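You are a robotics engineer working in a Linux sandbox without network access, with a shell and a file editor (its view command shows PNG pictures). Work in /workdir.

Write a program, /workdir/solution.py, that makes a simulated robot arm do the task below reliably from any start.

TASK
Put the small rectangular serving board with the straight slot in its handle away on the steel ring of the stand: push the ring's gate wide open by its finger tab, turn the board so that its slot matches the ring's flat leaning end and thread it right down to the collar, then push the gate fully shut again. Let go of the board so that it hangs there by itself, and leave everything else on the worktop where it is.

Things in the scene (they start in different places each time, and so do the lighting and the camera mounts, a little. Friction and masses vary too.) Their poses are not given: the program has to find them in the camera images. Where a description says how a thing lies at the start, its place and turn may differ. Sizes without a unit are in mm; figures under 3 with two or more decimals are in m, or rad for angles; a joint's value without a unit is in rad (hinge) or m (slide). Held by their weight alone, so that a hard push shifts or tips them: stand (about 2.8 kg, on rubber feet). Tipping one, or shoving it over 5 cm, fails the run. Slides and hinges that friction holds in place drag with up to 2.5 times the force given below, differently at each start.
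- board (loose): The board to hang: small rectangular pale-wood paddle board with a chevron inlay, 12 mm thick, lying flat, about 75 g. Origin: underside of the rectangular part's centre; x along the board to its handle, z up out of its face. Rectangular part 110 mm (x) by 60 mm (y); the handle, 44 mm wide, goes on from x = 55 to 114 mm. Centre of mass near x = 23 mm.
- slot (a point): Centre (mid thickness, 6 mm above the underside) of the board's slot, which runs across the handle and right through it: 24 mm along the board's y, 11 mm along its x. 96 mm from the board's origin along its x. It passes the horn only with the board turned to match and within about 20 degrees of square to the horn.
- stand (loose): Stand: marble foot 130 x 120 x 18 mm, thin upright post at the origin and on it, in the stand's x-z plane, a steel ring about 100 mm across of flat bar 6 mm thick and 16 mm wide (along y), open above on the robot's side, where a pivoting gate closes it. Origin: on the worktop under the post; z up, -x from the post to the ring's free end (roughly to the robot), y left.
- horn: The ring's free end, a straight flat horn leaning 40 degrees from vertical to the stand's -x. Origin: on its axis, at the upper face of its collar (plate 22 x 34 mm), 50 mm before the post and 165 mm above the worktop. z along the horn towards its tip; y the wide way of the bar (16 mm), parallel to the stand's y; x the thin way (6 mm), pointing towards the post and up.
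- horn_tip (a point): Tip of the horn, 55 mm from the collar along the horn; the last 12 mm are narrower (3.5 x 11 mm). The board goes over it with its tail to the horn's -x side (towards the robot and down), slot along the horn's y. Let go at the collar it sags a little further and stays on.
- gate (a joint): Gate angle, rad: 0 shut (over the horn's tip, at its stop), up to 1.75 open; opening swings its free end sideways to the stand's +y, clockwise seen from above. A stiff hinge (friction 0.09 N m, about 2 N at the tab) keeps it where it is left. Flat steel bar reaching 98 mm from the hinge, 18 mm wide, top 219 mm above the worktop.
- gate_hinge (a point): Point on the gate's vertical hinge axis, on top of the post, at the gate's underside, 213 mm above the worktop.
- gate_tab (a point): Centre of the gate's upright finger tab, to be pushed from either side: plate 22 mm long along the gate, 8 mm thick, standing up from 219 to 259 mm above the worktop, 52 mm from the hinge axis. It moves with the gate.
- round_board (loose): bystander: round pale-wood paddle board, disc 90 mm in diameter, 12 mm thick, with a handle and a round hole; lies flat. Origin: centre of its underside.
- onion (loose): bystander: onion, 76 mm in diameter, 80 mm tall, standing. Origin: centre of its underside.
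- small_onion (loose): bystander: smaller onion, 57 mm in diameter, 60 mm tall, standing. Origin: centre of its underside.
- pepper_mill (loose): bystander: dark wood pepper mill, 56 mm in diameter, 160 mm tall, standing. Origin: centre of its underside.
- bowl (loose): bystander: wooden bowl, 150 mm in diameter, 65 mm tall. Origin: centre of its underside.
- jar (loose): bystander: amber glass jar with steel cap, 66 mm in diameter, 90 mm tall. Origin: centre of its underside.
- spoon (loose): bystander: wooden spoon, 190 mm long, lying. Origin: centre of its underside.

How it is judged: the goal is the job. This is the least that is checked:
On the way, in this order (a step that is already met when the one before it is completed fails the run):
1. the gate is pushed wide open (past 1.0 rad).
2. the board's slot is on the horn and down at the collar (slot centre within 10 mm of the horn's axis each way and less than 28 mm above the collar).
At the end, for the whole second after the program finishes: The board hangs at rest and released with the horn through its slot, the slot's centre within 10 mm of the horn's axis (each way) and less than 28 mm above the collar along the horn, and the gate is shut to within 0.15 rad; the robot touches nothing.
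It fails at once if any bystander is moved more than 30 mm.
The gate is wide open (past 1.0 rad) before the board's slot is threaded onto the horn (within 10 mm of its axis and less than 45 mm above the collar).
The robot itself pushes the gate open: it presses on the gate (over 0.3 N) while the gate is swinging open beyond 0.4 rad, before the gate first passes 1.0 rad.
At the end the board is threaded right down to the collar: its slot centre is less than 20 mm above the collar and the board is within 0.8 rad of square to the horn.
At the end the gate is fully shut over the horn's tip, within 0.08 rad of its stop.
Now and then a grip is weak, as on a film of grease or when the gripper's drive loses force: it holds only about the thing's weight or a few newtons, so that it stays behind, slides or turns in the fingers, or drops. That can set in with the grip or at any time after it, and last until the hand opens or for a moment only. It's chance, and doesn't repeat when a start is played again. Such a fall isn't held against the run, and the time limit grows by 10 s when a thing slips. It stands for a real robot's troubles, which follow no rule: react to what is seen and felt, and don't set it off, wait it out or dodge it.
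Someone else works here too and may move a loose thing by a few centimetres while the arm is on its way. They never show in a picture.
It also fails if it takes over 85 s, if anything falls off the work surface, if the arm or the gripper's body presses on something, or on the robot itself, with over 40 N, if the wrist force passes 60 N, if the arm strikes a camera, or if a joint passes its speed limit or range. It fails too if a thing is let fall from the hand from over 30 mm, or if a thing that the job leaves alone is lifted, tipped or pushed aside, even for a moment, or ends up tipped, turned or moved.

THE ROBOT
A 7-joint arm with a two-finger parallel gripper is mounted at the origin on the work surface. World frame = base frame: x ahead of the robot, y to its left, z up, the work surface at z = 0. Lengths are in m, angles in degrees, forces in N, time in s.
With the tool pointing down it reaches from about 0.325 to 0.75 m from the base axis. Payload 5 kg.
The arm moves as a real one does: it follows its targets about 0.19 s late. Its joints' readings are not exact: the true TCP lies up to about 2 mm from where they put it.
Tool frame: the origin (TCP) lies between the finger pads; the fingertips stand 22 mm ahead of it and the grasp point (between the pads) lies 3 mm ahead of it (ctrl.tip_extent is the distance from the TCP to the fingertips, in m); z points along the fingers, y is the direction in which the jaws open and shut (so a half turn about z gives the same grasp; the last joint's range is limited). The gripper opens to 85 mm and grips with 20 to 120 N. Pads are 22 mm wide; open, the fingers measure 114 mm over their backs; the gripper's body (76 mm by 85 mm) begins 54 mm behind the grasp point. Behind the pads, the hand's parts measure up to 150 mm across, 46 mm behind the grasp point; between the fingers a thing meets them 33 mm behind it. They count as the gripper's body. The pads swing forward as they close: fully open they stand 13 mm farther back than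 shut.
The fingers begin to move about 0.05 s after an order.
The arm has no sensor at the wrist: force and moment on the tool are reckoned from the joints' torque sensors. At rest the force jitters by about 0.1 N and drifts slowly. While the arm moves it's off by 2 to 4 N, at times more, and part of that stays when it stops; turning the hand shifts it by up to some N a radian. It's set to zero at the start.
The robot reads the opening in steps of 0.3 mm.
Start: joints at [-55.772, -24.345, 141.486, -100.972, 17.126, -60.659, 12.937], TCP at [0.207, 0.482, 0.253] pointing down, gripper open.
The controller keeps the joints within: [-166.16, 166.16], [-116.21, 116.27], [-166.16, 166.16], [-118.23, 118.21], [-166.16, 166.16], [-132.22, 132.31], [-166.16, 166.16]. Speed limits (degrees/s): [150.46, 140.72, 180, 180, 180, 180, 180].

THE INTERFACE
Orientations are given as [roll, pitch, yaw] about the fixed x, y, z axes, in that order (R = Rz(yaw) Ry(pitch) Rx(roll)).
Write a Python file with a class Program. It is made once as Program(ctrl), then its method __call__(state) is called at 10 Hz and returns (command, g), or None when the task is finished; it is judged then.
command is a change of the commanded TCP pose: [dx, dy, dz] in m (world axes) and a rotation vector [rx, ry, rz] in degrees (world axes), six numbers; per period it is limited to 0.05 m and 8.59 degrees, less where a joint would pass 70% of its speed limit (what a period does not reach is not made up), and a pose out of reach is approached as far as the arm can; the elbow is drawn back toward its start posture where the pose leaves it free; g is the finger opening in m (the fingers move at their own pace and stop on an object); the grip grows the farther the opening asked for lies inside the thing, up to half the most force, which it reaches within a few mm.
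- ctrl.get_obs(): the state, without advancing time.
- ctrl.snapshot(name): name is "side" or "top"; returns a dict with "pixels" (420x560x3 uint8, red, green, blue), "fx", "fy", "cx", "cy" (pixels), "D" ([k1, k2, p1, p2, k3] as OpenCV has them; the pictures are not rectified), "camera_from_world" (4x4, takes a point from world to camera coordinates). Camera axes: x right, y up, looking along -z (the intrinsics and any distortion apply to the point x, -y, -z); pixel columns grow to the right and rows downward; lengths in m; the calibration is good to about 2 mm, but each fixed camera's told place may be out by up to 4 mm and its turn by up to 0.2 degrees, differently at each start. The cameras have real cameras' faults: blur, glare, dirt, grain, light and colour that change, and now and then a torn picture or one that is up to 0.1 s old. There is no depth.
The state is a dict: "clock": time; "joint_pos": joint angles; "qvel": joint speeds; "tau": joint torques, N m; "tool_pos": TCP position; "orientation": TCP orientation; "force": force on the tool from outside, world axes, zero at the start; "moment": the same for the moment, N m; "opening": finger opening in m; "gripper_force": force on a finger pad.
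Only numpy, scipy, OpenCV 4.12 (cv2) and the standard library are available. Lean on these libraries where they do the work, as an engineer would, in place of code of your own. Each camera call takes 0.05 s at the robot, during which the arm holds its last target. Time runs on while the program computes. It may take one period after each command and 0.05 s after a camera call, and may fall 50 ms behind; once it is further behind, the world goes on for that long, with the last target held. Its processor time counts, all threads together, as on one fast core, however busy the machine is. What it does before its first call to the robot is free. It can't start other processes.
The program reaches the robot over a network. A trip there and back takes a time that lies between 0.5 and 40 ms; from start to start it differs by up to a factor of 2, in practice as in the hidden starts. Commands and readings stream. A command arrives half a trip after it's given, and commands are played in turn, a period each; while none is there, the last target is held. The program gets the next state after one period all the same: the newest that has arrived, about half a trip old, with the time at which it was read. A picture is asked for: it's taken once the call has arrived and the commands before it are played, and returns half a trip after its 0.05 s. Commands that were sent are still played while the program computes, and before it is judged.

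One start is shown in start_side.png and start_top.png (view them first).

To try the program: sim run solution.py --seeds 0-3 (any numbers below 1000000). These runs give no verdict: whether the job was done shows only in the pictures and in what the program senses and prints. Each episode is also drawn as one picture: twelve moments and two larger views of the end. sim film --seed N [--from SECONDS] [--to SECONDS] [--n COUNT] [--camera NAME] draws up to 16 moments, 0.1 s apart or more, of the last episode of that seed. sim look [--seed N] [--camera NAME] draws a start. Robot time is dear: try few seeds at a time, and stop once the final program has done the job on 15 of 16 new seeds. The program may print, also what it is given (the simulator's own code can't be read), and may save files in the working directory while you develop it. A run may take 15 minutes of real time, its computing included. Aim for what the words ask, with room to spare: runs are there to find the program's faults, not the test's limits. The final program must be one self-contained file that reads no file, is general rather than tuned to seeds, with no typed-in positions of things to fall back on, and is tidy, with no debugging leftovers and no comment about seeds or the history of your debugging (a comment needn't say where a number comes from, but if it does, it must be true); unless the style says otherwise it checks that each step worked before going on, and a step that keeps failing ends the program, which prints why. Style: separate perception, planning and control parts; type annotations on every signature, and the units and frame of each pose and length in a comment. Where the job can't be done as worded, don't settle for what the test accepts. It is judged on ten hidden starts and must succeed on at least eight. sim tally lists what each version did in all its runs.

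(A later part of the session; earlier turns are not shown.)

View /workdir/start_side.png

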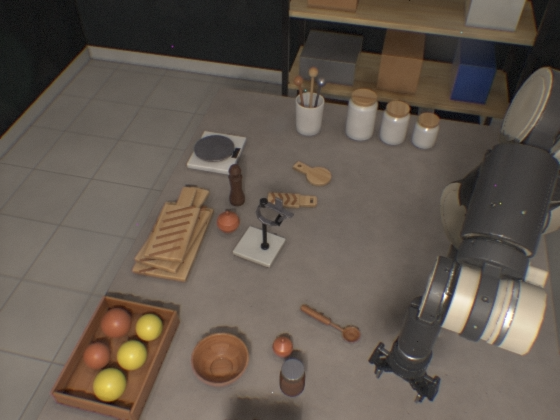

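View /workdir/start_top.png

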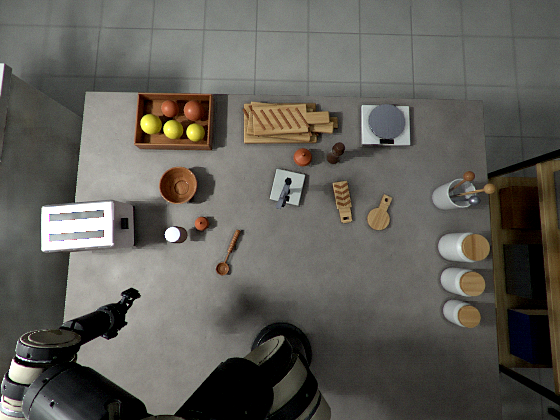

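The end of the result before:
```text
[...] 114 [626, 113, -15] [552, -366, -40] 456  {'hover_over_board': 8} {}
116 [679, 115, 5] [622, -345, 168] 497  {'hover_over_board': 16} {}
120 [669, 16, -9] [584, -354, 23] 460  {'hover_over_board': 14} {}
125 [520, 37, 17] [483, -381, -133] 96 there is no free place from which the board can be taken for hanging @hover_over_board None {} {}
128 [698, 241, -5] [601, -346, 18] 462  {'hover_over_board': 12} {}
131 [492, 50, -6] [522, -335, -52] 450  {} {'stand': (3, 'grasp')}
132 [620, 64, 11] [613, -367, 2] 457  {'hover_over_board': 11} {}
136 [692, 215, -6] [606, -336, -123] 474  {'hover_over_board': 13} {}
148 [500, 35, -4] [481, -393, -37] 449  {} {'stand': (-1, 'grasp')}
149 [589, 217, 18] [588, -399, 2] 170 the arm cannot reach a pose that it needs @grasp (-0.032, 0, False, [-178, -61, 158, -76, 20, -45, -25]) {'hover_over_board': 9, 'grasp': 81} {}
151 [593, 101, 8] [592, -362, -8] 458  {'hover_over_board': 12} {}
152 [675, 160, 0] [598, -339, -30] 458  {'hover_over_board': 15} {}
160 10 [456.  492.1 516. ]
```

```bash
cd /workdir && PYTHONPATH=dev python3 - <<'E'
from ed import *
between("        free = [(spot, grip) for _, room","    def way_is_clear",'''        return [(spot, grip) for _, room, effort, spot, grip in options if room > 0.005 and effort < 0.1]

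    def transfer(self, board: Array, wanted: Grip) -> tuple[Array, Grip, float]:
        """The place, grip and lowest carrying height (m) with which to make the board ready for `wanted`.

        If the grips that reach it cannot do that, it is first made ready for an upright one.
        """
        held = self.turning_grips(board)
        for next_grip in (wanted, Grip(BOARD_CENTRE, 0)):
            options = self.staging(board, held, next_grip)[:30]
            for lift in CARRY_LIFTS:
                for spot, grip in options:
                    if self.way_is_clear(board, spot, grip, lift):
                        return spot, grip, lift
        raise TaskError("the board cannot be carried to a free place from which to take it for hanging")

''')
rep('''        spot, _ = PickPlanner(self.obstacles, self.stand).staging(self.board, [held], grip)[0]
''','''        places = PickPlanner(self.obstacles, self.stand).staging(self.board, [held], grip)
        if not places:
            raise TaskError("there is no free place on which to lay the board down")
        spot = places[0][0]
''')
save()
E
awk 'length>120{print FNR": "length}' solution.py; cd dev; export OMP_NUM_THREADS=1; YR='(-.40,-.32)' python3 -c "
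import sweep
for k in(33,76,103,125):print(sweep.run(k)[3])"; YR='(-.37,.02)' python3 sweep.py 1000 1300 | cut -c1-240; python3 drops.py | tail -1
```

```text
(33, [546, 40, -6], [480, -387, -151], 522, '', {}, {})
(76, [523, 55, 10], [508, -393, -132], 520, '', {}, {})
(103, [556, 63, -12], [629, -331, -143], 541, '', {'hover_over_board': 10}, {})
(125, [520, 37, 17], [483, -381, -133], 524, '', {}, {})
1005 [517, 116, 15] [587, -348, 10] 457  {'hover_over_board': 11} {}
1020 [612, 79, -16] [596, -335, -24] 455  {'hover_over_board': 14} {}
1032 [689, 145, -3] [601, -335, 140] 482  {'hover_over_board': 16} {}
1044 [569, 104, -6] [585, -146, -84] 473  {'take_board': 47} {}
1062 [637, 176, -6] [542, -216, 138] 458  {} {'obst': (-3, 'hang_board')}
1066 [587, 205, 18] [610, -368, -126] 539  {'hover_over_board': 13} {}
1076 [587, 54, -2] [440, -138, 137] 191 the arm cannot reach a pose that it needs @take_board (0.023, -15, True, [-160, -48, 164, -104, 35, -44, 23]) {'take_board': 80} {}
1111 [498, 25, -1] [442, -212, -137] 461  {'take_board': 17} {}
1120 [622, 212, -1] [611, -331, 29] 457  {'hover_over_board': 8} {}
1126 [584, 208, 9] [639, -327, -102] 471  {'hover_over_board': 14, 'take_board': 0} {}
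1130 [631, 150, -1] [616, -351, -151] 473  {'hover_over_board': 9} {}
1142 [690, 198, 18] [580, -336, 6] 457  {'hover_over_board': 15} {}
1147 [554, 191, -11] [638, -328, 154] 491  {'hover_over_board': 29} {}
1177 [584, 256, 2] [624, -322, -162] 478  {'hover_over_board': 13} {}
1180 [522, 11, 9] [592, -342, 6] 455  {'hover_over_board': 8} {}
1192 [640, 208, -12] [656, -86, -77] 427  {} {'obst': (-1, 'centre')}
1194 [576, 9, -8] [495, -207, -154] 476  {'take_board': 47} {}
1195 [690, 103, 7] [593, -311, -110] 469  {'take_board': 21} {}
1196 [507, 18, -1] [542, -347, -145] 504  {} {'stand': (-17, 'hang_board')}
1215 [582, 40, 5] [651, -161, -116] 463  {'take_board': 23} {}
1231 [700, 27, 3] [593, -365, 55] 393  {'hover_over_board': 15} {}
1249 [682, 87, 4] [568, -349, -45] 457  {'hover_over_board': 10} {}
1259 [588, 152, -13] [463, -125, -106] 451  {'grasp': 8} {}
1270 [673, 199, 12] [596, -338, 28] 457  {'hover_over_board': 10} {}
1273 [683, 251, -7] [610, -340, -128] 514  {'hover_over_board': 13} {}
1291 [680, 90, -12] [519, -339, -89] 466  {'take_board': 20} {}
300 1 [447.  478.1 539. ]
Counter({0.04: 38, 0.28: 11, 0.12: 10, ' cannot be carried to a': 8, ' lies too close to othe': 5}) 1.2597763538360596
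```

```bash
cd /workdir/dev; export OMP_NUM_THREADS=1; sed -i 's/if V and n%3==0 and 90<n<190/if V and n%2==0 and nm in V.split()/' sweep.py; for k in 1076 1044; do V=take_board YR='(-.37,.02)' python3 -c "
import sweep;print(sweep.run($k)[3])" | head -24; done;  V=hang_board YR='(-.37,.02)' python3 -c "
import sweep;print(sweep.run(1196)[3])" | head -18
```

```text
122 take_board [ 426.8 -125.1   33.2] [-158.  -48.  161. -105.   38.  -46.   20.] 0.0
124 take_board [ 426.9 -122.4   51.7] [-157.  -46.  159. -105.   37.  -47.   22.] 0.0
126 take_board [ 427.1 -107.1   61.7] [-153.  -44.  157. -108.   41.  -45.   29.] 0.0
128 take_board [426.2 -81.8  62.2] [-149.  -42.  155. -113.   47.  -41.   39.] 0.0
130 take_board [423.7 -56.4  62.2] [-146.  -41.  153. -117.   55.  -37.   47.] 0.0
132 take_board [380.6 -59.6  51.1] [-138.  -59.  131. -118.   76.  -58.   32.] 20.5
134 take_board [371.9 -55.7  40.3] [-137.  -78.  116. -118.   89.  -79.   23.] 0.1
136 take_board [371.8 -55.7  29.9] [-137.  -76.  120. -118.   88.  -74.   24.] 0.0
138 take_board [371.8 -55.7  29.1] [-138.  -73.  123. -118.   87.  -70.   26.] 0.0
140 take_board [371.8 -55.7  29.1] [-138.  -70.  125. -118.   85.  -67.   27.] 0.0
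142 take_board [371.9 -55.7  29.1] [-138.  -69.  126. -118.   84.  -66.   28.] 0.1
144 take_board [371.9 -55.7  29.1] [-139.  -68.  127. -118.   84.  -65.   28.] 0.1
146 take_board [371.9 -55.7  29.1] [-139.  -68.  127. -118.   84.  -65.   28.] 0.1
148 take_board [373.  -55.3  29.2] [-138.  -71.  124. -118.   86.  -68.   27.] 0.3
150 take_board [378.  -53.1  29.6] [-136.  -85.  111. -118.   94.  -85.   21.] 0.4
152 take_board [384.4 -49.7  30.4] [-137. -103.   96. -118.  103. -106.   20.] 0.0
154 take_board [391.1 -45.8  31.1] [-139. -113.   86. -118.  109. -119.   23.] 0.0
156 take_board [399.  -42.1  32. ] [-140. -116.   81. -118.  113. -124.   26.] 1.4
158 take_board [408.1 -38.7  33.1] [-140. -116.   80. -118.  114. -124.   27.] 1.3
160 take_board [417.2 -35.1  34.3] [-139. -116.   80. -118.  116. -124.   29.] 1.4
162 take_board [425.4 -31.7  35.3] [-139. -116.   79. -118.  117. -124.   31.] 1.1
164 take_board [429.2 -30.1  35.8] [-139. -116.   79. -118.  117. -124.   32.] 0.4
166 take_board [429.4 -30.   35.8] [-139. -116.   79. -118.  117. -124.   32.] 0.1
168 take_board [429.4 -30.   35.8] [-139. -116.   79. -118.  117. -124.   32.] 0.1
120 take_board [ 584.5 -139.2   24.9] [-154.  -54.  159.  -91.   27.  -40.   76.] 0.0
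122 take_board [ 584.5 -139.2   39.9] [-154.  -53.  158.  -91.   26.  -42.   76.] 0.0
124 take_board [ 580.5 -146.    55.9] [-155.  -51.  159.  -91.   24.  -43.   72.] 0.0
126 take_board [ 570.2 -162.5   59.9] [-158.  -48.  162.  -93.   20.  -42.   61.] 0.0
128 take_board [ 557.1 -181.7   59.9] [-161.  -47.  165.  -95.   16.  -41.   48.] 0.0
130 take_board [ 543.5 -200.1   59.9] [-163.  -46.  166.  -96.   16.  -40.   31.] 0.0
132 take_board [ 529.2 -217.7   59.9] [-165.  -45.  166.  -98.   16.  -39.   14.] 0.0
134 take_board [ 513.9 -231.6   60. ] [-166.  -44.  166. -100.   16.  -38.   -2.] 3.0
136 take_board [ 496.6 -236.2   60.4] [-166.  -43.  166. -103.   16.  -36.  -18.] 5.7
138 take_board [ 479.2 -240.5   60.8] [-166.  -41.  166. -107.   16.  -34.  -33.] 5.5
140 take_board [ 461.4 -244.2   61.3] [-166.  -40.  166. -110.   16.  -32.  -49.] 5.3
142 take_board [ 447.7 -246.5   56. ] [-166.  -40.  166. -112.   17.  -29.  -61.] 3.5
144 take_board [ 443.  -247.6   42.2] [-166.  -42.  166. -113.   19.  -27.  -68.] 0.0
146 take_board [ 443.  -247.6   33.8] [-166.  -43.  165. -113.   22.  -26.  -71.] 0.0
148 take_board [ 443.  -247.6   33.8] [-165.  -44.  164. -112.   24.  -27.  -73.] 0.0
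150 take_board [ 443.  -247.6   33.8] [-164.  -44.  163. -112.   26.  -27.  -74.] 0.0
152 take_board [ 443.  -247.6   33.8] [-164.  -44.  162. -112.   27.  -27.  -75.] 0.0
154 take_board [ 443.  -247.6   33.8] [-164.  -45.  161. -112.   28.  -27.  -76.] 0.0
156 take_board [ 443.  -247.6   33.8] [-163.  -45.  161. -112.   28.  -27.  -77.] 0.0
158 take_board [ 443.6 -250.5   33.7] [-164.  -45.  160. -111.   29.  -28.  -78.] 0.0
160 take_board [ 444.9 -257.1   33.4] [-165.  -45.  160. -110.   29.  -29.  -79.] 0.0
162 take_board [ 446.2 -264.8   33.1] [-166.  -46.  160. -109.   29.  -29.  -80.] 0.0
164 take_board [ 447.4 -272.6   32.8] [-166.  -47.  159. -108.   31.  -31.  -82.] 0.0
166 take_board [ 448.4 -280.4   32.5] [-166.  -49.  156. -106.   34.  -32.  -86.] 0.0
256 hang_board [568.5 159.4  46. ] [ -81.  -85.  140. -109.    1.  -30.  -51.] 0.0
258 hang_board [568.5 159.4  98.5] [ -80.  -79.  137. -112.   -1.  -32.  -54.] 0.0
260 hang_board [568.5 159.4 158.5] [ -79.  -72.  133. -113.   -3.  -36.  -58.] 0.0
262 hang_board [568.5 159.4 218.5] [ -78.  -66.  129. -114.   -6.  -41.  -61.] 0.0
264 hang_board [559.8 153.2 258.5] [ -77.  -59.  125. -113.   -5.  -46.  -63.] 0.0
266 hang_board [538.  138.1 268.5] [ -77.  -54.  123. -113.   -1.  -50.  -60.] 0.0
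268 hang_board [511.4 121.  268.5] [ -78.  -49.  120. -112.    4.  -54.  -56.] 0.0
270 hang_board [484.3 104.9 268.5] [ -79.  -46.  118. -112.    9.  -58.  -51.] 0.0
272 hang_board [456.8  89.9 268.5] [ -81.  -42.  116. -111.   14.  -63.  -46.] 0.0
274 hang_board [428.9  76.  268.5] [ -84.  -40.  114. -111.   18.  -67.  -40.] 0.0
276 hang_board [400.7  63.2 268.5] [ -87.  -38.  113. -110.   23.  -72.  -33.] 0.0
278 hang_board [372.1  51.5 268.5] [ -91.  -37.  113. -110.   26.  -77.  -27.] 0.0
280 hang_board [343.3  40.9 268.5] [ -96.  -36.  114. -110.   30.  -81.  -20.] 0.0
282 hang_board [314.2  31.4 268.5] [-102.  -37.  115. -111.   33.  -85.  -13.] 0.0
284 hang_board [293.8  25.4 263.4] [-106.  -37.  117. -112.   36.  -87.   -8.] 0.0
286 hang_board [287.9  23.8 250.2] [-108.  -37.  121. -113.   37.  -85.   -6.] 0.0
288 hang_board [287.9  23.8 240.3] [-110.  -37.  123. -114.   37.  -83.   -5.] 0.0
290 hang_board [287.9  23.8 238.5] [-110.  -36.  125. -114.   36.  -82.   -4.] 0.0
```

```bash
cd /workdir && PYTHONPATH=dev python3 - <<'E'
from ed import *
rep('''        """Whether hand and board miss everything on their way up by `lift` (m) and across to pose `end`."""''',
'''        """Whether the arm can take the board up by `lift` (m) and across to pose `end`, touching nothing."""''')
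rep('''        return all(gap.min() >= min(0, gap[0] - 0.003) for gap in (hand_gap, board_gap))
''','''        if any(gap.min() < min(0, gap[0] - 0.003) for gap in (hand_gap, board_gap)):
            return False
        effort = strain(settled_joints(tools))
        return bool(effort.max() < max(effort[0], effort[-1]) + 0.03)
''')
rep('''            above = pose(z=0.03) @ show
            way = [] if attempt else [(self.raised(above[2, 3]), arm.CARRY), (above, arm.CARRY)]''','''            way = [] if attempt else [(self.raised(self.TRAVEL_HEIGHT), arm.CARRY), (pose(z=0.03) @ show, arm.CARRY)]''')
save()
E
awk 'length>120{print FNR": "length}' solution.py; cd dev; export OMP_NUM_THREADS=1; YR='(-.37,.02)' python3 sweep.py 1000 1400 | grep -vE "\{'hover_over_board': [0-9]+\} \{\}"| cut -c1-240; python3 drops.py | tail -1; cd ..; cat > dev/iR.py <<'E'
_tg=PickPlanner.turning_grips
PickPlanner.turning_grips=lambda s,b:[Grip(g.along,g.lean,g.flipped,.09) for g in _tg(s,b)]
E
dev/go 11 dev/iR.py | cut -c1-150; k=$(ls -t dev/runs | head -1); sim tally | tail -2
```

```text
1027 [667, 231, 5] [555, -345, 36] 406  {'hover_over_board': 8, 'hang_board': 4} {}
1044 [569, 104, -6] [585, -146, -84] 475  {'take_board': 47} {}
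1062 [637, 176, -6] [542, -216, 138] 459  {} {'obst': (-3, 'hang_board')}
1076 [587, 54, -2] [440, -138, 137] 191 the arm cannot reach a pose that it needs @take_board (0.023, -15, True, [-160, -48, 164, -104, 35, -44, 23]) {'take_board': 80} {}
1111 [498, 25, -1] [442, -212, -137] 463  {'take_board': 17} {}
1126 [584, 208, 9] [639, -327, -102] 474  {'hover_over_board': 14, 'take_board': 0} {}
1192 [640, 208, -12] [656, -86, -77] 429  {} {'obst': (-1, 'centre')}
1194 [576, 9, -8] [495, -207, -154] 479  {'take_board': 47} {}
1195 [690, 103, 7] [593, -311, -110] 471  {'take_board': 21} {}
1215 [582, 40, 5] [651, -161, -116] 466  {'take_board': 23} {}
1259 [588, 152, -13] [463, -125, -106] 453  {'grasp': 8} {}
1268 [652, 31, -1] [585, -184, 67] 463  {'hang_board': 14} {}
1291 [680, 90, -12] [519, -339, -89] 468  {'take_board': 20} {}
1314 [687, 201, -8] [482, -51, -169] 472  {} {'obst': (-1, 'centre')}
1335 [580, 37, 11] [478, -209, 179] 496  {'take_board': 18} {}
1339 [689, 32, -14] [615, -290, -90] 465  {'take_board': 20} {}
1357 [544, 25, 2] [540, -305, -160] 462  {} {'stand': (0, 'grasp')}
1367 [532, 29, 18] [459, -178, -111] 470  {'take_board': 42} {}
1393 [665, 208, -16] [613, -331, -58] 480  {'hover_over_board': 15, 'take_board': 2} {}
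1394 [610, 60, 10] [441, -178, 118] 464  {} {'stand': (2, 'hover_over_board')}
400 1 [449. 482. 542.]
Counter({0.04: 38, 0.28: 11, 0.12: 10, ' cannot be carried to a': 8, ' lies too close to othe': 5}) 1.3061034679412842
seed 11: ran (50.04 s, 2.77 s of it while the program computed)
  peaks (forces smoothed over 0.04 s; joint_speed as a share of its limit): {'wrist_N': 25.26, 'joint_speed': 0.55}
      4.4       find_stand [577.4 186.  -15.7]
      5.7   8.7 swing_gate 2.587253018282354 [-113  -50  133  -69   35  -75  128]
     11.5       find_board [594.3 -25.6 -72.4] 0.65
      9.5  11.5 hover_over_board  [-143  -45  155  -89   22  -51   77]
     11.5       transfer [521.4 -13.8 -39. ] Grip(along=0.023, lean=np.float64(0.0), flipped=False, roll=0.09) 0.04
     11.5  15.0 grasp True [-146  -51  161  -97   28  -31   71]
     16.7  17.0 ease_grip  [-144  -45  164 -107   30  -28   38]
     19.1       find_board [518.7 -13.5 -37. ] 0.77
     18.1  19.1 hover_over_board  [-135  -39  152 -104   26  -43   43]
     19.1  22.9 grasp True [-164  -73  164  -53   42  -89   30]
     26.1       find_stand [577.2 186.8 -14.2]
     26.1       find_raised_board [-1.7 -2.5  1.7] 0.2
     26.1       measure_grip [-1.1 -4.9 -1.7]
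    plan 40 [[0.0, 0.0], [0.0, 0.0], [0.0, -3.0], [1.0, -3.0]]
     32.2       centre 0 True [3.4 1.2]
     34.7       centre 1 True [3.4 1. ]
     26.1  37.3 THREAD True [3.4 1. ] peak 7.8 [-105  -32  158 -112   18  -39   56]
     40.1       find_stand [577.2 187.7 -13.6]
     40.1       find_raised_board [ 9.2  4.2 -1.7] -22.8
     40.1       find_hung_board 2.0
     37.8  40.1 check_board True [-110  -27  145  -83   16  -74   48]
     42.5       find_stand [577.6 185.7 -14.4]
     43.6  46.6 swing_gate 1.6412277182098478 [-115  -25  159  -94   10  -62   55]
     40.1  48.7 shut_gate  [-108  -24  148  -88   13  -72   52]
    Done: the board hangs at the collar and the gate is shut.
    log 94632
1 run
version 26, dev/dbg.py: 1 runs, on seeds 11; peak wrist force 25 N, highest fall 2 mm, largest shift of a thing to be left alone 0 mm
The program as it stands hasn't run.
```

```bash
cd /workdir && PYTHONPATH=dev python3 - <<'E'
from ed import *
rep('''    return np.maximum(np.maximum(EASY_LOW - q, q - EASY_HIGH).max(-1), 0)''','''    weights = [1, 1, 1, 3, 1, 1, 1]  # nothing makes up reliably for the elbow's own stop
    return np.maximum((weights * np.maximum(EASY_LOW - q, q - EASY_HIGH)).max(-1), 0)''')
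rep('"""How far (rad) the worst joint of each posture lies','"""How far (rad, weighted) the worst joint of each posture (n, 7) lies')
save()
E
awk 'length>120{print FNR": "length}' solution.py; cd dev; export OMP_NUM_THREADS=1; YR='(-.37,.02)' python3 sweep.py 1000 1500 | grep -E "@|^500|stand|elbow|tcp"| cut -c1-240; python3 drops.py | tail -1; sed -n '/^# ---.*planning/,/^# ---.*control/p' ../solution.py
```

```text
1357 [544, 25, 2] [540, -305, -160] 462  {} {'stand': (0, 'grasp')}
1394 [610, 60, 10] [441, -178, 118] 464  {} {'stand': (2, 'hover_over_board')}
1478 [569, 90, -13] [545, -338, -133] 460  {} {'stand': (4, 'grasp')}
500 0 [449. 482. 546.]
Counter({0.04: 33, ' lies too close to othe': 12, 0.12: 9, ' cannot be carried to a': 9, 0.28: 7, " lies out of the arm's ": 2}) 1.1512749195098877
# ----------------------------------------------------------------------------- planning

# The arm's chain, fitted to its joint and TCP readings: the offset before each joint
# (m) and that joint's axis, in the frame of the joint before; then the offset to the TCP.
LINKS = np.array([[0, 0, 0.3626], [0, 0, 0], [0, 0.1105, 0.4212], [0, 0, 0],
                  [0, -0.0956, 0.3402], [0, 0, 0], [0, -0.0692, 0]])
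AXES = np.array([[0, 0, 1], [0, 1, 0], [0, 0, 1], [0, -1, 0], [0, 0, 1], [0, -1, 0], [0, 0, 1.0]])
WRIST_TO_TCP = 0.351  # m along the tool's z
POSTURE = np.radians([-55.772, -24.345, 141.486, -100.972, 17.126, -60.659, 12.937])  # the controller's
POSTURE_PULL = np.array([0, 1, 1, 1, 1, 1, 0])  # joints that it draws back to that posture
FIRST_JOINT_STOP = np.radians(-166)
EASY_LOW = np.radians([-172, -100, 90, -116, -120, -122, -148])  # joint ranges in which it tracks freely
EASY_HIGH = np.radians([166, 100, 170, -30, 120, -15, 160])


def forward(q: Array) -> tuple[Array, Array, Array]:
    """For joint angles (n, 7): TCP poses, Jacobians and the joints' world positions (n, 7, 3)."""
    turn, point = np.tile(np.eye(3), (len(q), 1, 1)), np.zeros((len(q), 3))
    points, axes = [], []
    for link, axis, angle in zip(LINKS, AXES, q.T):
        point = point + turn @ link
        points.append(point)
        axes.append(turn @ axis)
        turn = turn @ Rotation.from_rotvec(np.outer(angle, axis)).as_matrix()
    points, axes = np.stack(points, 1), np.stack(axes, 1)
    tool = np.tile(np.eye(4), (len(q), 1, 1))
    tool[:, :3, :3], tool[:, :3, 3] = turn * [-1, -1, 1], point + WRIST_TO_TCP * turn[:, :, 2]
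    jacobian = np.concatenate([np.cross(axes, tool[:, None, :3, 3] - points), axes], 2).swapaxes(1, 2)
    return tool, jacobian, points


def settled_joints(tools: Array) -> Array:
    """Joint angles (n, 7) at which the arm would settle for TCP poses (n, 4, 4), limits aside."""
    wrist = tools[:, :3, 3] - WRIST_TO_TCP * tools[:, :3, 2]
    bearing = np.arctan2(wrist[:, 1], wrist[:, 0])
    q = np.tile(np.radians([-128.0, -38, 148, -90, 24, -60, 10]), (len(tools), 1))
    q[:, 0] += bearing
    q[:, 6] += wrap(bearing - np.arctan2(tools[:, 1, 0], tools[:, 0, 0]))
    for _ in range(14):
        actual, jacobian, _ = forward(q)
        error = pose_error(tools, actual)
        pull = 0.6 * POSTURE_PULL * (POSTURE - q)
        transposed = jacobian.swapaxes(1, 2)
        change = pull + (transposed @ np.linalg.solve(jacobian @ transposed + 1e-4 * np.eye(6),
                                                      error[..., None] - jacobian @ pull[..., None]))[..., 0]
        q += change / np.maximum(1, np.abs(change).max(1, keepdims=True) / 0.4)
    q[:, 6] = wrap(q[:, 6])
    q[np.linalg.norm(error[:, :3], axis=1) > 0.005, 3] = 0  # out of reach counts as stretched out
    return q


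def strain(q: Array) -> Array:
    """How far (rad, weighted) the worst joint of each posture (n, 7) lies outside its easy range.

    Past the first joint's stop the elbow swings down to make up the turn. That does less the
    straighter the arm is, and it uses up some of the last joint's range.
    """
    past_stop = np.maximum(FIRST_JOINT_STOP - q[:, 0], 0)
    swing = past_stop / np.clip(-q[:, 3] / (np.pi / 2), 0.1, 1)
    q = q + np.outer(past_stop - swing, np.eye(7)[0]) - np.outer(3 * swing, np.eye(7)[6])
    weights = [1, 1, 1, 3, 1, 1, 1]  # nothing makes up reliably for the elbow's own stop
    return np.maximum((weights * np.maximum(EASY_LOW - q, q - EASY_HIGH)).max(-1), 0)


def hand_down(place: Array) -> Array:
    """TCP pose at `place`, pointing down but leaning just enough to keep the wrist where the arm moves freely."""
    x, y = place[:2, 3]
    radius, bearing = np.clip(np.hypot(x, y), 0.50, 0.68), max(np.arctan2(y, x), -0.5)  # of the wrist: m, rad
    axis = np.array([y - radius * np.sin(bearing), radius * np.cos(bearing) - x, 0]) / WRIST_TO_TCP
    sine = np.linalg.norm(axis) + 1e-9
    tool = place @ POINT_DOWN
    tool[:3, :3] = Rotation.from_rotvec(np.arcsin(min(sine, 0.5)) * axis / sine).as_matrix() @ tool[:3, :3]
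    return tool


GATE_GAP = 0.040  # jaw opening while the fingers straddle the tab, m
GATE_WIDE = 1.48  # angle to which the gate is opened, rad


def gate_hand(stand: Array, angle: float, push: int, rise: float = 0) -> Array:
    """TCP pose astride the tab of a gate at `angle`, `rise` (m) above the working height.

    push = 1 lays the opening finger on the tab's outer edge, -1 the shutting one, 0 centres the tab.
    """
    height = GATE_TOP + 0.009 + TIP_AHEAD_ON_TAB + rise
    edge = stand @ pose(yaw=-angle) @ pose(-TAB_RADIUS, -push * TAB_HALF_THICKNESS, height)
    return hand_down(edge @ pose(yaw=-0.12 * push) @ pose(0.002, push * GATE_GAP / 2))


@dataclass(frozen=True)
class Grip:
    """A grasp across the board's width."""

    along: float  # fingertips' place along the board's x, m
    lean: float  # hand's tilt from the board's normal towards its handle, rad
    flipped: bool = False  # hand turned half about its own axis
    roll: float = 0.0  # hand's tilt about the board's length, rad; the board is thick enough for about 0.09

    def pivot(self) -> Array:
        """Middle of the fingertips, in the board frame; their lowest corner just clears the worktop."""
        return pose(self.along, 0, 0.0025 + PAD_HALF_WIDTH * abs(np.sin(self.lean)) + BOARD_WIDTH / 2 * abs(self.roll))

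    def tool(self) -> Array:
        """TCP pose in the board frame."""
        return (self.pivot() @ pose(roll=self.roll) @ pose(pitch=self.lean)
                @ pose(z=TIP_AHEAD_ON_BOARD, yaw=np.pi * self.flipped) @ POINT_DOWN)


# The more the hand leans, the nearer the tail it must hold for its body to miss the horn's tip.
HANGING_GRIPS = [Grip(along, np.radians(lean))
                 for along, lean in ((0.010, 30), (-0.008, 40), (-0.034, 50), (-0.049, 55))]
TURNING_GRIPS = [Grip(BOARD_CENTRE + shift, np.radians(lean), flipped, roll)
                 for shift in (0, 0.02, -0.03, -0.055) for lean in (0, 15, -15, 30, -30)
                 for flipped in (False, True) for roll in (0, 0.09, -0.09)]
ENTRY_HEIGHT = HORN_LENGTH + 0.005  # board's underside above the collar before threading, m along the horn
APPROACH_HEIGHT = ENTRY_HEIGHT + 0.02  # the same where it comes onto the horn's axis
SHOW_LIFT = 0.06  # how far straight above its entry pose the board is shown to the camera, m
HOVER_HEIGHT = 0.12  # TCP height at which the side camera sees under the hand, m above the worktop
CARRY_LIFTS = (0.04, 0.12, 0.28)  # heights above the worktop at which the board may be turned, m


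class HangPlan:
    """How to thread the board in a given grip without folding the elbow to its stop.

    On a stand near the base the board goes on a little out of square, within the slot's play,
    which carries the wrist outwards.
    """

    HEIGHTS = (0, HORN_SHOULDER, ENTRY_HEIGHT, APPROACH_HEIGHT)  # m above the collar
    SKEW_WEIGHTS = (1, 0.45)  # of tilt and roll; the slot has more play for roll
    ATTITUDES = np.radians([(tilt, roll) for tilt in range(17) for roll in range(-15, 16, 3)])

    def __init__(self, stand: Array, grip: Grip) -> None:
        self.stand, self.grip = stand, grip
        turns = np.array([pose(roll=roll, pitch=tilt) for tilt, roll in self.ATTITUDES]) @ inv(SLOT)
        skew = np.linalg.norm(self.ATTITUDES * self.SKEW_WEIGHTS, axis=1)
        self.attitudes = np.array([
            self.ATTITUDES[np.argmin(skew + 20 * self.overfold(on_horn(stand, height, 0) @ SLOT @ turns))]
            for height in self.HEIGHTS])

    def overfold(self, boards: Array) -> Array:
        """How far (rad) the elbow is folded past its easy range for board poses (n, 4, 4)."""
        return np.maximum(EASY_LOW[3] - settled_joints(boards @ self.grip.tool())[:, 3], 0)

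    def attitude(self, height: float) -> Array:
        """The board's tilt and roll (rad) at `height` (m) above the collar."""
        return np.array([np.interp(height, self.HEIGHTS, angles) for angles in self.attitudes.T])

    def hand(self, height: float, offset: Sequence[float] = (0, 0)) -> Array:
        """TCP pose that holds the board at `height`, with the slot `offset` along the horn's x and y (m)."""
        return on_horn(self.stand, height, *self.attitude(height), offset) @ self.grip.tool()

    def showing(self) -> Array:
        """TCP pose above the horn in which the side camera measures the board.

        It has no roll, which would bring the wrist between the camera and the handle.
        """
        tilt = np.linalg.norm(self.attitude(ENTRY_HEIGHT) * self.SKEW_WEIGHTS)
        boards = np.array([pose(z=SHOW_LIFT) @ on_horn(self.stand, ENTRY_HEIGHT, tilt, 0, (shift, 0))
                           for shift in np.arange(0, 0.1, 0.01)])
        return boards[np.argmin(self.overfold(pose(z=0.03) @ boards))] @ self.grip.tool()


def choose_grip(stand: Array) -> Grip:
    """The least leaning grip in which the board goes onto the horn nearly square."""
    boards = np.array([on_horn(stand, ENTRY_HEIGHT, 0.05, roll) for roll in (-0.1, 0, 0.1)])
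    return next((grip for grip in HANGING_GRIPS if settled_joints(boards @ grip.tool())[:, 3].max() > EASY_LOW[3]),
                HANGING_GRIPS[-1])


def swung(frames: Array, bearings: Array) -> Array:
    """Poses (n, 4, 4) turned about the base's axis by each of the bearings in turn."""
    return np.concatenate([pose(yaw=bearing) @ frames for bearing in bearings])


class PickPlanner:
    """Chooses how to take the board from the worktop, and where to lay it first if need be."""

    # Spheres (x, y, z, radius; m) that enclose the hand in the tool frame and the board in its own.
    HAND = np.array([(0, s * y, z, r) for s in (-1, 1) for y, z, r in
                     ((0.043, 0.004, 0.012), (0.047, -0.018, 0.016), (0.052, -0.048, 0.024))]
                    + [(0, 0, -z, 0.044) for z in (0.09, 0.13, 0.17, 0.21)]
                    + [(0, 0, -0.26, 0.055), (0, 0, -WRIST_TO_TCP, 0.085)])
    BOARD = np.array([(x, 0, 0.01, 0.036) for x in (-0.03, 0, 0.03, 0.06, 0.09)])
    FOREARM_RADII = np.array([0.08, 0.065, 0.065, 0.075, 0.095])  # from the wrist to the elbow, m
    # Boxes (lowest and highest corner; m, stand frame) round the foot, the post, the ring and the open gate.
    STAND = [((-0.045, -0.06, 0), (0.085, 0.06, 0.018)), ((-0.01, -0.01, 0), (0.01, 0.01, 0.14)),
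             ((-0.09, -0.02, 0.135), (0.025, 0.02, 0.23)), ((-0.02, 0, 0.21), (0.01, 0.1, 0.26))]
    AMPLE = 0.035  # clearance beyond which more is of no use, m

    def __init__(self, obstacles: Obstacles, stand: Array) -> None:
        self.obstacles, self.stand = obstacles, stand

    def stand_gap(self, points: Array, upwards: bool = False) -> Array:
        """Distance (m) of world points from the stand; with `upwards`, also on their way straight up."""
        local = transform(inv(self.stand), points)
        return np.min([np.linalg.norm(local - np.clip(local, np.multiply(low, (1, 1, not upwards)), high), axis=-1)
                       for low, high in self.STAND], 0)

    def gap(self, points: Array, radii: Array, upwards: bool = False) -> Array:
        """Least gap (m) between each set of spheres, with world centres (n, m, 3), and anything else."""
        return (np.minimum(self.obstacles.distance(points), self.stand_gap(points, upwards)) - radii).min(1)

    def clearance(self, frames: Array, spheres: Array, upwards: bool = False) -> Array:
        """The same for spheres that are fixed in a frame, at each of its poses (n, 4, 4)."""
        centres = spheres[:, :3] @ frames[:, :3, :3].swapaxes(1, 2) + frames[:, None, :3, 3]
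        return self.gap(centres, spheres[:, 3], upwards)

    def rate(self, tools: Array, bearings: Array = np.zeros(1), upwards: bool = True) -> tuple[Array, Array, Array]:
        """Strain (rad), clearance (m) and last joint's angle at TCP poses (n, 4, 4) swung round the base.

        The results run through the poses for each of `bearings` in turn.
        """
        q = (settled_joints(tools) + np.outer(bearings, np.eye(7)[0])[:, None]).reshape(-1, 7)
        _, jacobian, joints = forward(q)
        forearm = joints[:, None, 4] - np.linspace(0, LINKS[4, 2], 5)[:, None] * jacobian[:, None, 3:, 4]
        hand_gap = self.clearance(swung(tools, bearings), self.HAND, upwards)
        return strain(q), np.minimum(hand_gap, self.gap(forearm, self.FOREARM_RADII)), q[:, 6]

    def hover(self, board: Array) -> Array:
        """TCP pose over the board, or else beside it, to which the hand can come straight down."""
        flip = np.pi * (abs(path_coordinates(board @ POINT_DOWN)[5]) > 2.4)
        over = board @ pose(BOARD_CENTRE, 0, HOVER_HEIGHT, yaw=flip)
        shifts = [(0, 0), *np.vstack([disc(radius) for radius in (30, 60, 90)]) / 1000]  # m, world
        tools = np.array([hand_down(pose(*shift) @ over) for shift in shifts])
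        return tools[np.argmax(np.minimum(self.clearance(tools, self.HAND, True), 0.015))]

    def can_take(self, board: Array, grip: Grip, staged: bool) -> bool:
        """Whether the grasp is easy and roomy; a place chosen for it need only allow it."""
        (effort,), (gap,), _ = self.rate((board @ grip.tool())[None])
        if self.stand_gap(transform(board, self.BOARD[:, :3]), True).min() < self.BOARD[0, 3]:
            return False
        return bool(effort < 0.12 and gap > 0 if staged else effort < 0.02 and gap > 0.02)

    def turning_grips(self, board: Array) -> list[Grip]:
        """Grasps near the centre of mass that are about as good as the best one."""
        tools = np.array([board @ grip.tool() for grip in TURNING_GRIPS])
        effort, gap, _ = self.rate(tools, upwards=False)
        lifted_gap = self.clearance(pose(z=CARRY_LIFTS[0]) @ tools, self.HAND)
        cost = (10 * effort + 50 * np.maximum(effort - 0.08, 0)
                + 200 * np.maximum(0.008 - np.minimum(gap, lifted_gap), 0)
                + [abs(g.lean) + 25 * abs(g.along - BOARD_CENTRE) + 9 * abs(g.roll) for g in TURNING_GRIPS])
        best = np.argmin(cost)
        if effort[best] > 0.2:
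            raise TaskError("the board lies out of the arm's reach")
        if gap[best] < -0.008:
            raise TaskError("the board lies too close to other things for the hand to get at it")
        return [TURNING_GRIPS[i] for i in np.argsort(cost)[:6] if cost[i] < cost[best] + 0.3]

    def staging(self, board: Array, held: Sequence[Grip], wanted: Grip) -> list[tuple[Array, Grip]]:
        """Where to lay the board, now at `board`, and in which of `held`, so that `wanted` can take it; best first."""
        bearings = np.radians(np.arange(-36, 31, 3))
        ahead = np.array([pose(radius, yaw=turn) @ pose(-BOARD_CENTRE) for radius in np.arange(0.39, 0.59, 0.03)
                          for turn in np.radians(np.arange(-108, 109, 12))])
        spots = swung(ahead, bearings)
        take_effort, take_gap, take_joint = self.rate(ahead @ wanted.tool(), bearings)
        board_gap = self.clearance(spots, self.BOARD, True)
        travel = np.linalg.norm(spots[:, :2, 3] - board[:2, 3], axis=1)
        options = []
        for grip in held:
            place_effort, place_gap, place_joint = self.rate(ahead @ grip.tool(), bearings)
            effort, room = take_effort + place_effort, np.minimum.reduce([board_gap, take_gap, place_gap])
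            turning = np.abs(place_joint - self.rate((board @ grip.tool())[None])[2]) + np.abs(place_joint - take_joint)
            cost = 100 * effort - 200 * np.minimum(room, self.AMPLE) + 4 * travel + 0.7 * turning + abs(grip.lean)
            options += [(cost[i], room[i], effort[i], spots[i], grip) for i in np.argsort(cost)[:25]]
        options.sort(key=lambda option: option[0])
        return [(spot, grip) for _, room, effort, spot, grip in options if room > 0.005 and effort < 0.1]

    def transfer(self, board: Array, wanted: Grip) -> tuple[Array, Grip, float]:
        """The place, grip and lowest carrying height (m) with which to make the board ready for `wanted`.

        If the grips that reach it cannot do that, it is first made ready for an upright one.
        """
        held = self.turning_grips(board)
        for next_grip in (wanted, Grip(BOARD_CENTRE, 0)):
            options = self.staging(board, held, next_grip)[:30]
            for lift in CARRY_LIFTS:
                for spot, grip in options:
                    if self.way_is_clear(board, spot, grip, lift):
                        return spot, grip, lift
        raise TaskError("the board cannot be carried to a free place from which to take it for hanging")

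    def way_is_clear(self, start: Array, end: Array, grip: Grip, lift: float) -> bool:
        """Whether the arm can take the board up by `lift` (m) and across to pose `end`, touching nothing."""
        rising = [pose(z=z) @ start @ grip.tool() for z in np.linspace(CARRY_LIFTS[0], lift, 6)]
        across = np.linspace(path_coordinates(rising[-1]), path_coordinates(pose(z=lift) @ end @ grip.tool()), 14)
        tools = np.array(rising + [path_pose(c) for c in across])
        hand_gap = self.clearance(tools, self.HAND)
        board_gap = self.clearance(tools @ inv(grip.tool()), self.BOARD * [1, 1, 1, 0.6]) + 0.01  # it is flat
        if any(gap.min() < min(0, gap[0] - 0.003) for gap in (hand_gap, board_gap)):
            return False
        effort = strain(settled_joints(tools))
        return bool(effort.max() < max(effort[0], effort[-1]) + 0.03)


def path_coordinates(tool: Array) -> Array:
    """A TCP pose as radius, bearing and height, the hand's tilt (2) and its twist from the bearing.

    Straight lines in these go round the base and never through the last joint's stop.
    """
    x, y, z = tool[:3, 3]
    bearing = np.arctan2(y, x)
    upright = (pose(yaw=-bearing) @ tool @ POINT_DOWN)[:3, :3]
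    tilt = Rotation.align_vectors(upright[:, 2], [0, 0, 1])[0]
    return np.array([np.hypot(x, y), bearing, z, *tilt.as_rotvec()[:2], yaw_of(tilt.as_matrix().T @ upright)])


def path_pose(c: Array) -> Array:
    """Inverse of path_coordinates."""
    tilted = pose(c[0], 0, c[2])
    tilted[:3, :3] = Rotation.from_rotvec([c[3], c[4], 0]).as_matrix()
    return pose(yaw=c[1]) @ tilted @ pose(yaw=c[5]) @ POINT_DOWN


def trajectory(waypoints: Sequence[Array], speeds: Sequence[float]) -> list[Array]:
    """TCP poses, one per period, past the waypoints with rounded corners; `speeds` in m/s per leg."""
    turn_rate, ramp = np.radians(7.5), 4  # per period; periods
    nodes = np.array([path_coordinates(w) for w in waypoints])
    legs = np.diff(nodes, axis=0)
    length = np.linalg.norm([legs[:, 0], legs[:, 1] * nodes[1:, 0], legs[:, 2]], axis=0)
    angle = np.linalg.norm(np.column_stack([legs[:, 3:5], legs[:, 1] + legs[:, 5]]), axis=1)
    times = np.cumsum([0, *np.maximum.reduce([10 * length / speeds, angle / turn_rate, np.ones(len(legs))])])
    ticks = np.arange(2 - ramp, np.ceil(times[-1]) + ramp)
    path = np.column_stack([np.interp(ticks, times, column) for column in nodes.T])
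    return [path_pose(c) for c in np.lib.stride_tricks.sliding_window_view(path, ramp, axis=0).mean(-1)]


# ------------------------------------------------------------------------------ control
```

```bash
cd /workdir && PYTHONPATH=dev python3 - <<'E'
from ed import *
between("        best = np.argmin(cost)\n        if effort[best] > 0.2","    def staging(",'''        cost[(effort > 0.2) | (gap < -0.008)] = np.inf
        if np.isinf(cost.min()):
            raise TaskError("the board lies out of reach, or too close to other things for the hand to get at it")
        return [TURNING_GRIPS[i] for i in np.argsort(cost)[:6] if cost[i] < cost.min() + 0.3]

''')
rep("FIRST_JOINT_STOP = np.radians(-166)","FIRST_JOINT_STOP = np.radians(-166)  # rad")
save()
E
awk 'length>120{print FNR": "length}' solution.py; OMP_NUM_THREADS=1 python3 dev/drops.py | tail -1; md5sum solution.py; sim run solution.py --seeds 400-403 | grep -v drawn; python3 dev/ends.py 400 401 402 403; sim tally | tail -1
```

View /workdir/dev/z.png

```text
Counter({0.04: 37, ' cannot be carried to a': 12, 0.12: 8, 0.28: 8, ' lies out of reach, or ': 7}) 1.2684719562530518
11a4db762ff9233e5894f53814cad6d2  solution.py
seed 400: ran (55.31 s, 2.81 s of it while the program computed)
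  peaks (forces smoothed over 0.04 s; joint_speed as a share of its limit): {'wrist_N': 14.63, 'joint_speed': 0.45}
  printed:
    Done: the board hangs at the collar and the gate is shut.
seed 401: ran (44.66 s, 3.1 s of it while the program computed)
  peaks (forces smoothed over 0.04 s; joint_speed as a share of its limit): {'wrist_N': 11.98, 'joint_speed': 0.55}; upsets: ['board was moved 19 mm at 11.6 s']
  printed:
    Done: the board hangs at the collar and the gate is shut.
seed 402: ran (54.67 s, 2.55 s of it while the program computed)
  peaks (forces smoothed over 0.04 s; joint_speed as a share of its limit): {'wrist_N': 15.75, 'joint_speed': 0.41}; upsets: ['board was moved 20 mm at 11.3 s']
  printed:
    Done: the board hangs at the collar and the gate is shut.
seed 403: ran (53.26 s, 2.59 s of it while the program computed)
  peaks (forces smoothed over 0.04 s; joint_speed as a share of its limit): {'wrist_N': 15.91, 'joint_speed': 0.43}; upsets: ['board was moved 28 mm at 10.9 s']
  printed:
    Done: the board hangs at the collar and the gate is shut.
4 run
version 27, solution.py as it stands: 4 runs, on seeds 400-403; peak wrist force 16 N, highest fall 2 mm, largest shift of a thing to be left alone 0 mm
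```

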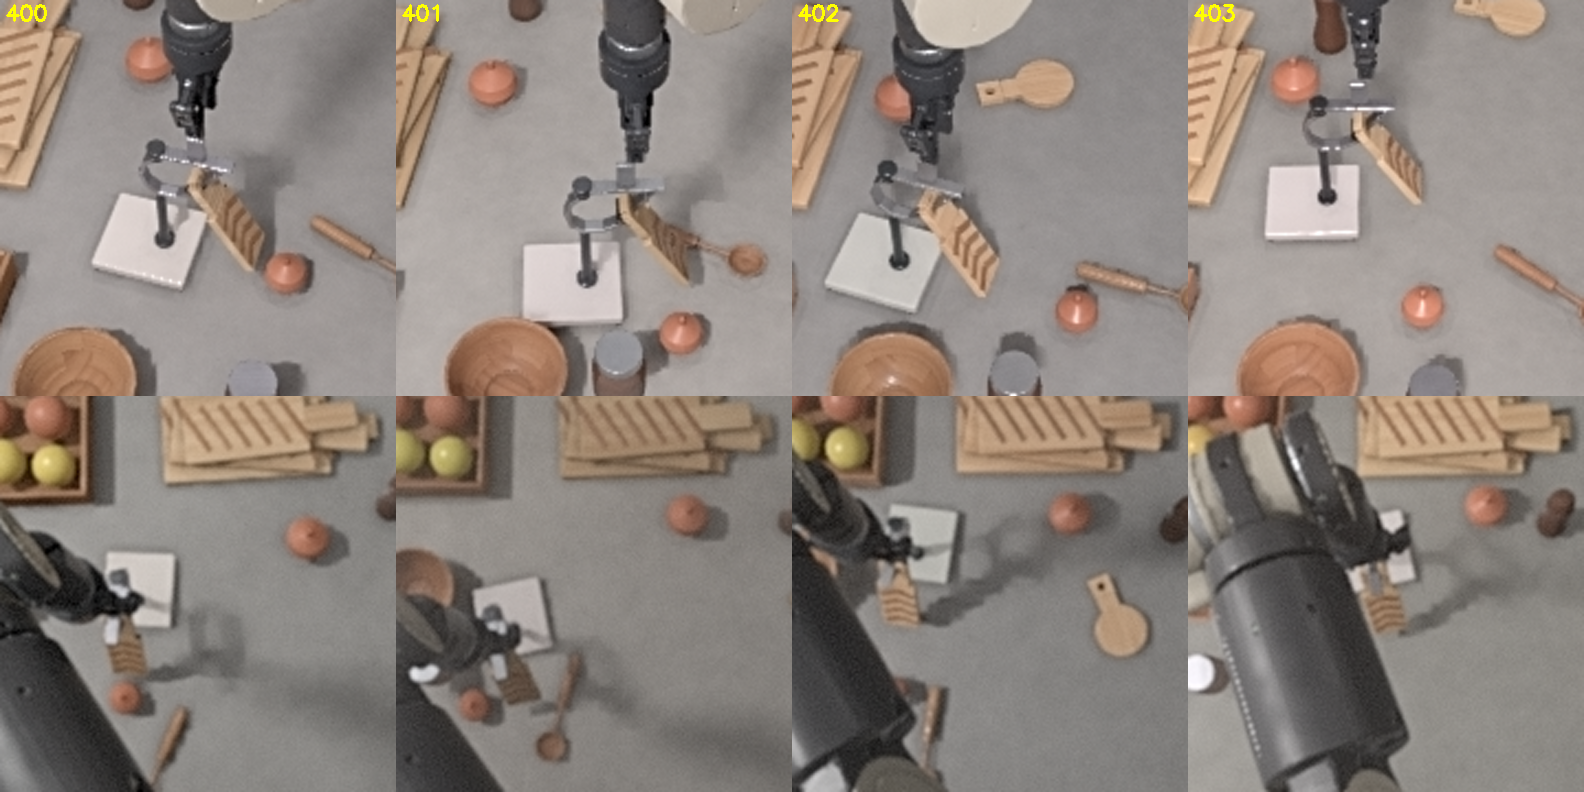

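```bash
cd /workdir && sim run solution.py --seeds 404-407 | grep -v drawn; python3 dev/ends.py 404 405 406 407; sim tally | tail -1
```

View /workdir/dev/z.png

```text
seed 404: ran (52.97 s, 3.41 s of it while the program computed)
  peaks (forces smoothed over 0.04 s; joint_speed as a share of its limit): {'wrist_N': 17.13, 'joint_speed': 0.53}; upsets: ['board was moved 27 mm at 12.0 s']
  printed:
    Done: the board hangs at the collar and the gate is shut.
seed 405: ran (54.58 s, 2.84 s of it while the program computed)
  peaks (forces smoothed over 0.04 s; joint_speed as a share of its limit): {'wrist_N': 19.81, 'joint_speed': 0.53}
  printed:
    Done: the board hangs at the collar and the gate is shut.
seed 406: ran (51.12 s, 2.6 s of it while the program computed)
  peaks (forces smoothed over 0.04 s; joint_speed as a share of its limit): {'wrist_N': 25.74, 'joint_speed': 0.48}
  printed:
    Done: the board hangs at the collar and the gate is shut.
seed 407: ran (53.68 s, 1.98 s of it while the program computed)
  peaks (forces smoothed over 0.04 s; joint_speed as a share of its limit): {'wrist_N': 16.34, 'joint_speed': 0.53}
  printed:
    Done: the board hangs at the collar and the gate is shut.
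4 run
version 27, solution.py as it stands: 8 runs, on seeds 400-407; peak wrist force 26 N, highest fall 2 mm, largest shift of a thing to be left alone 0 mm
```

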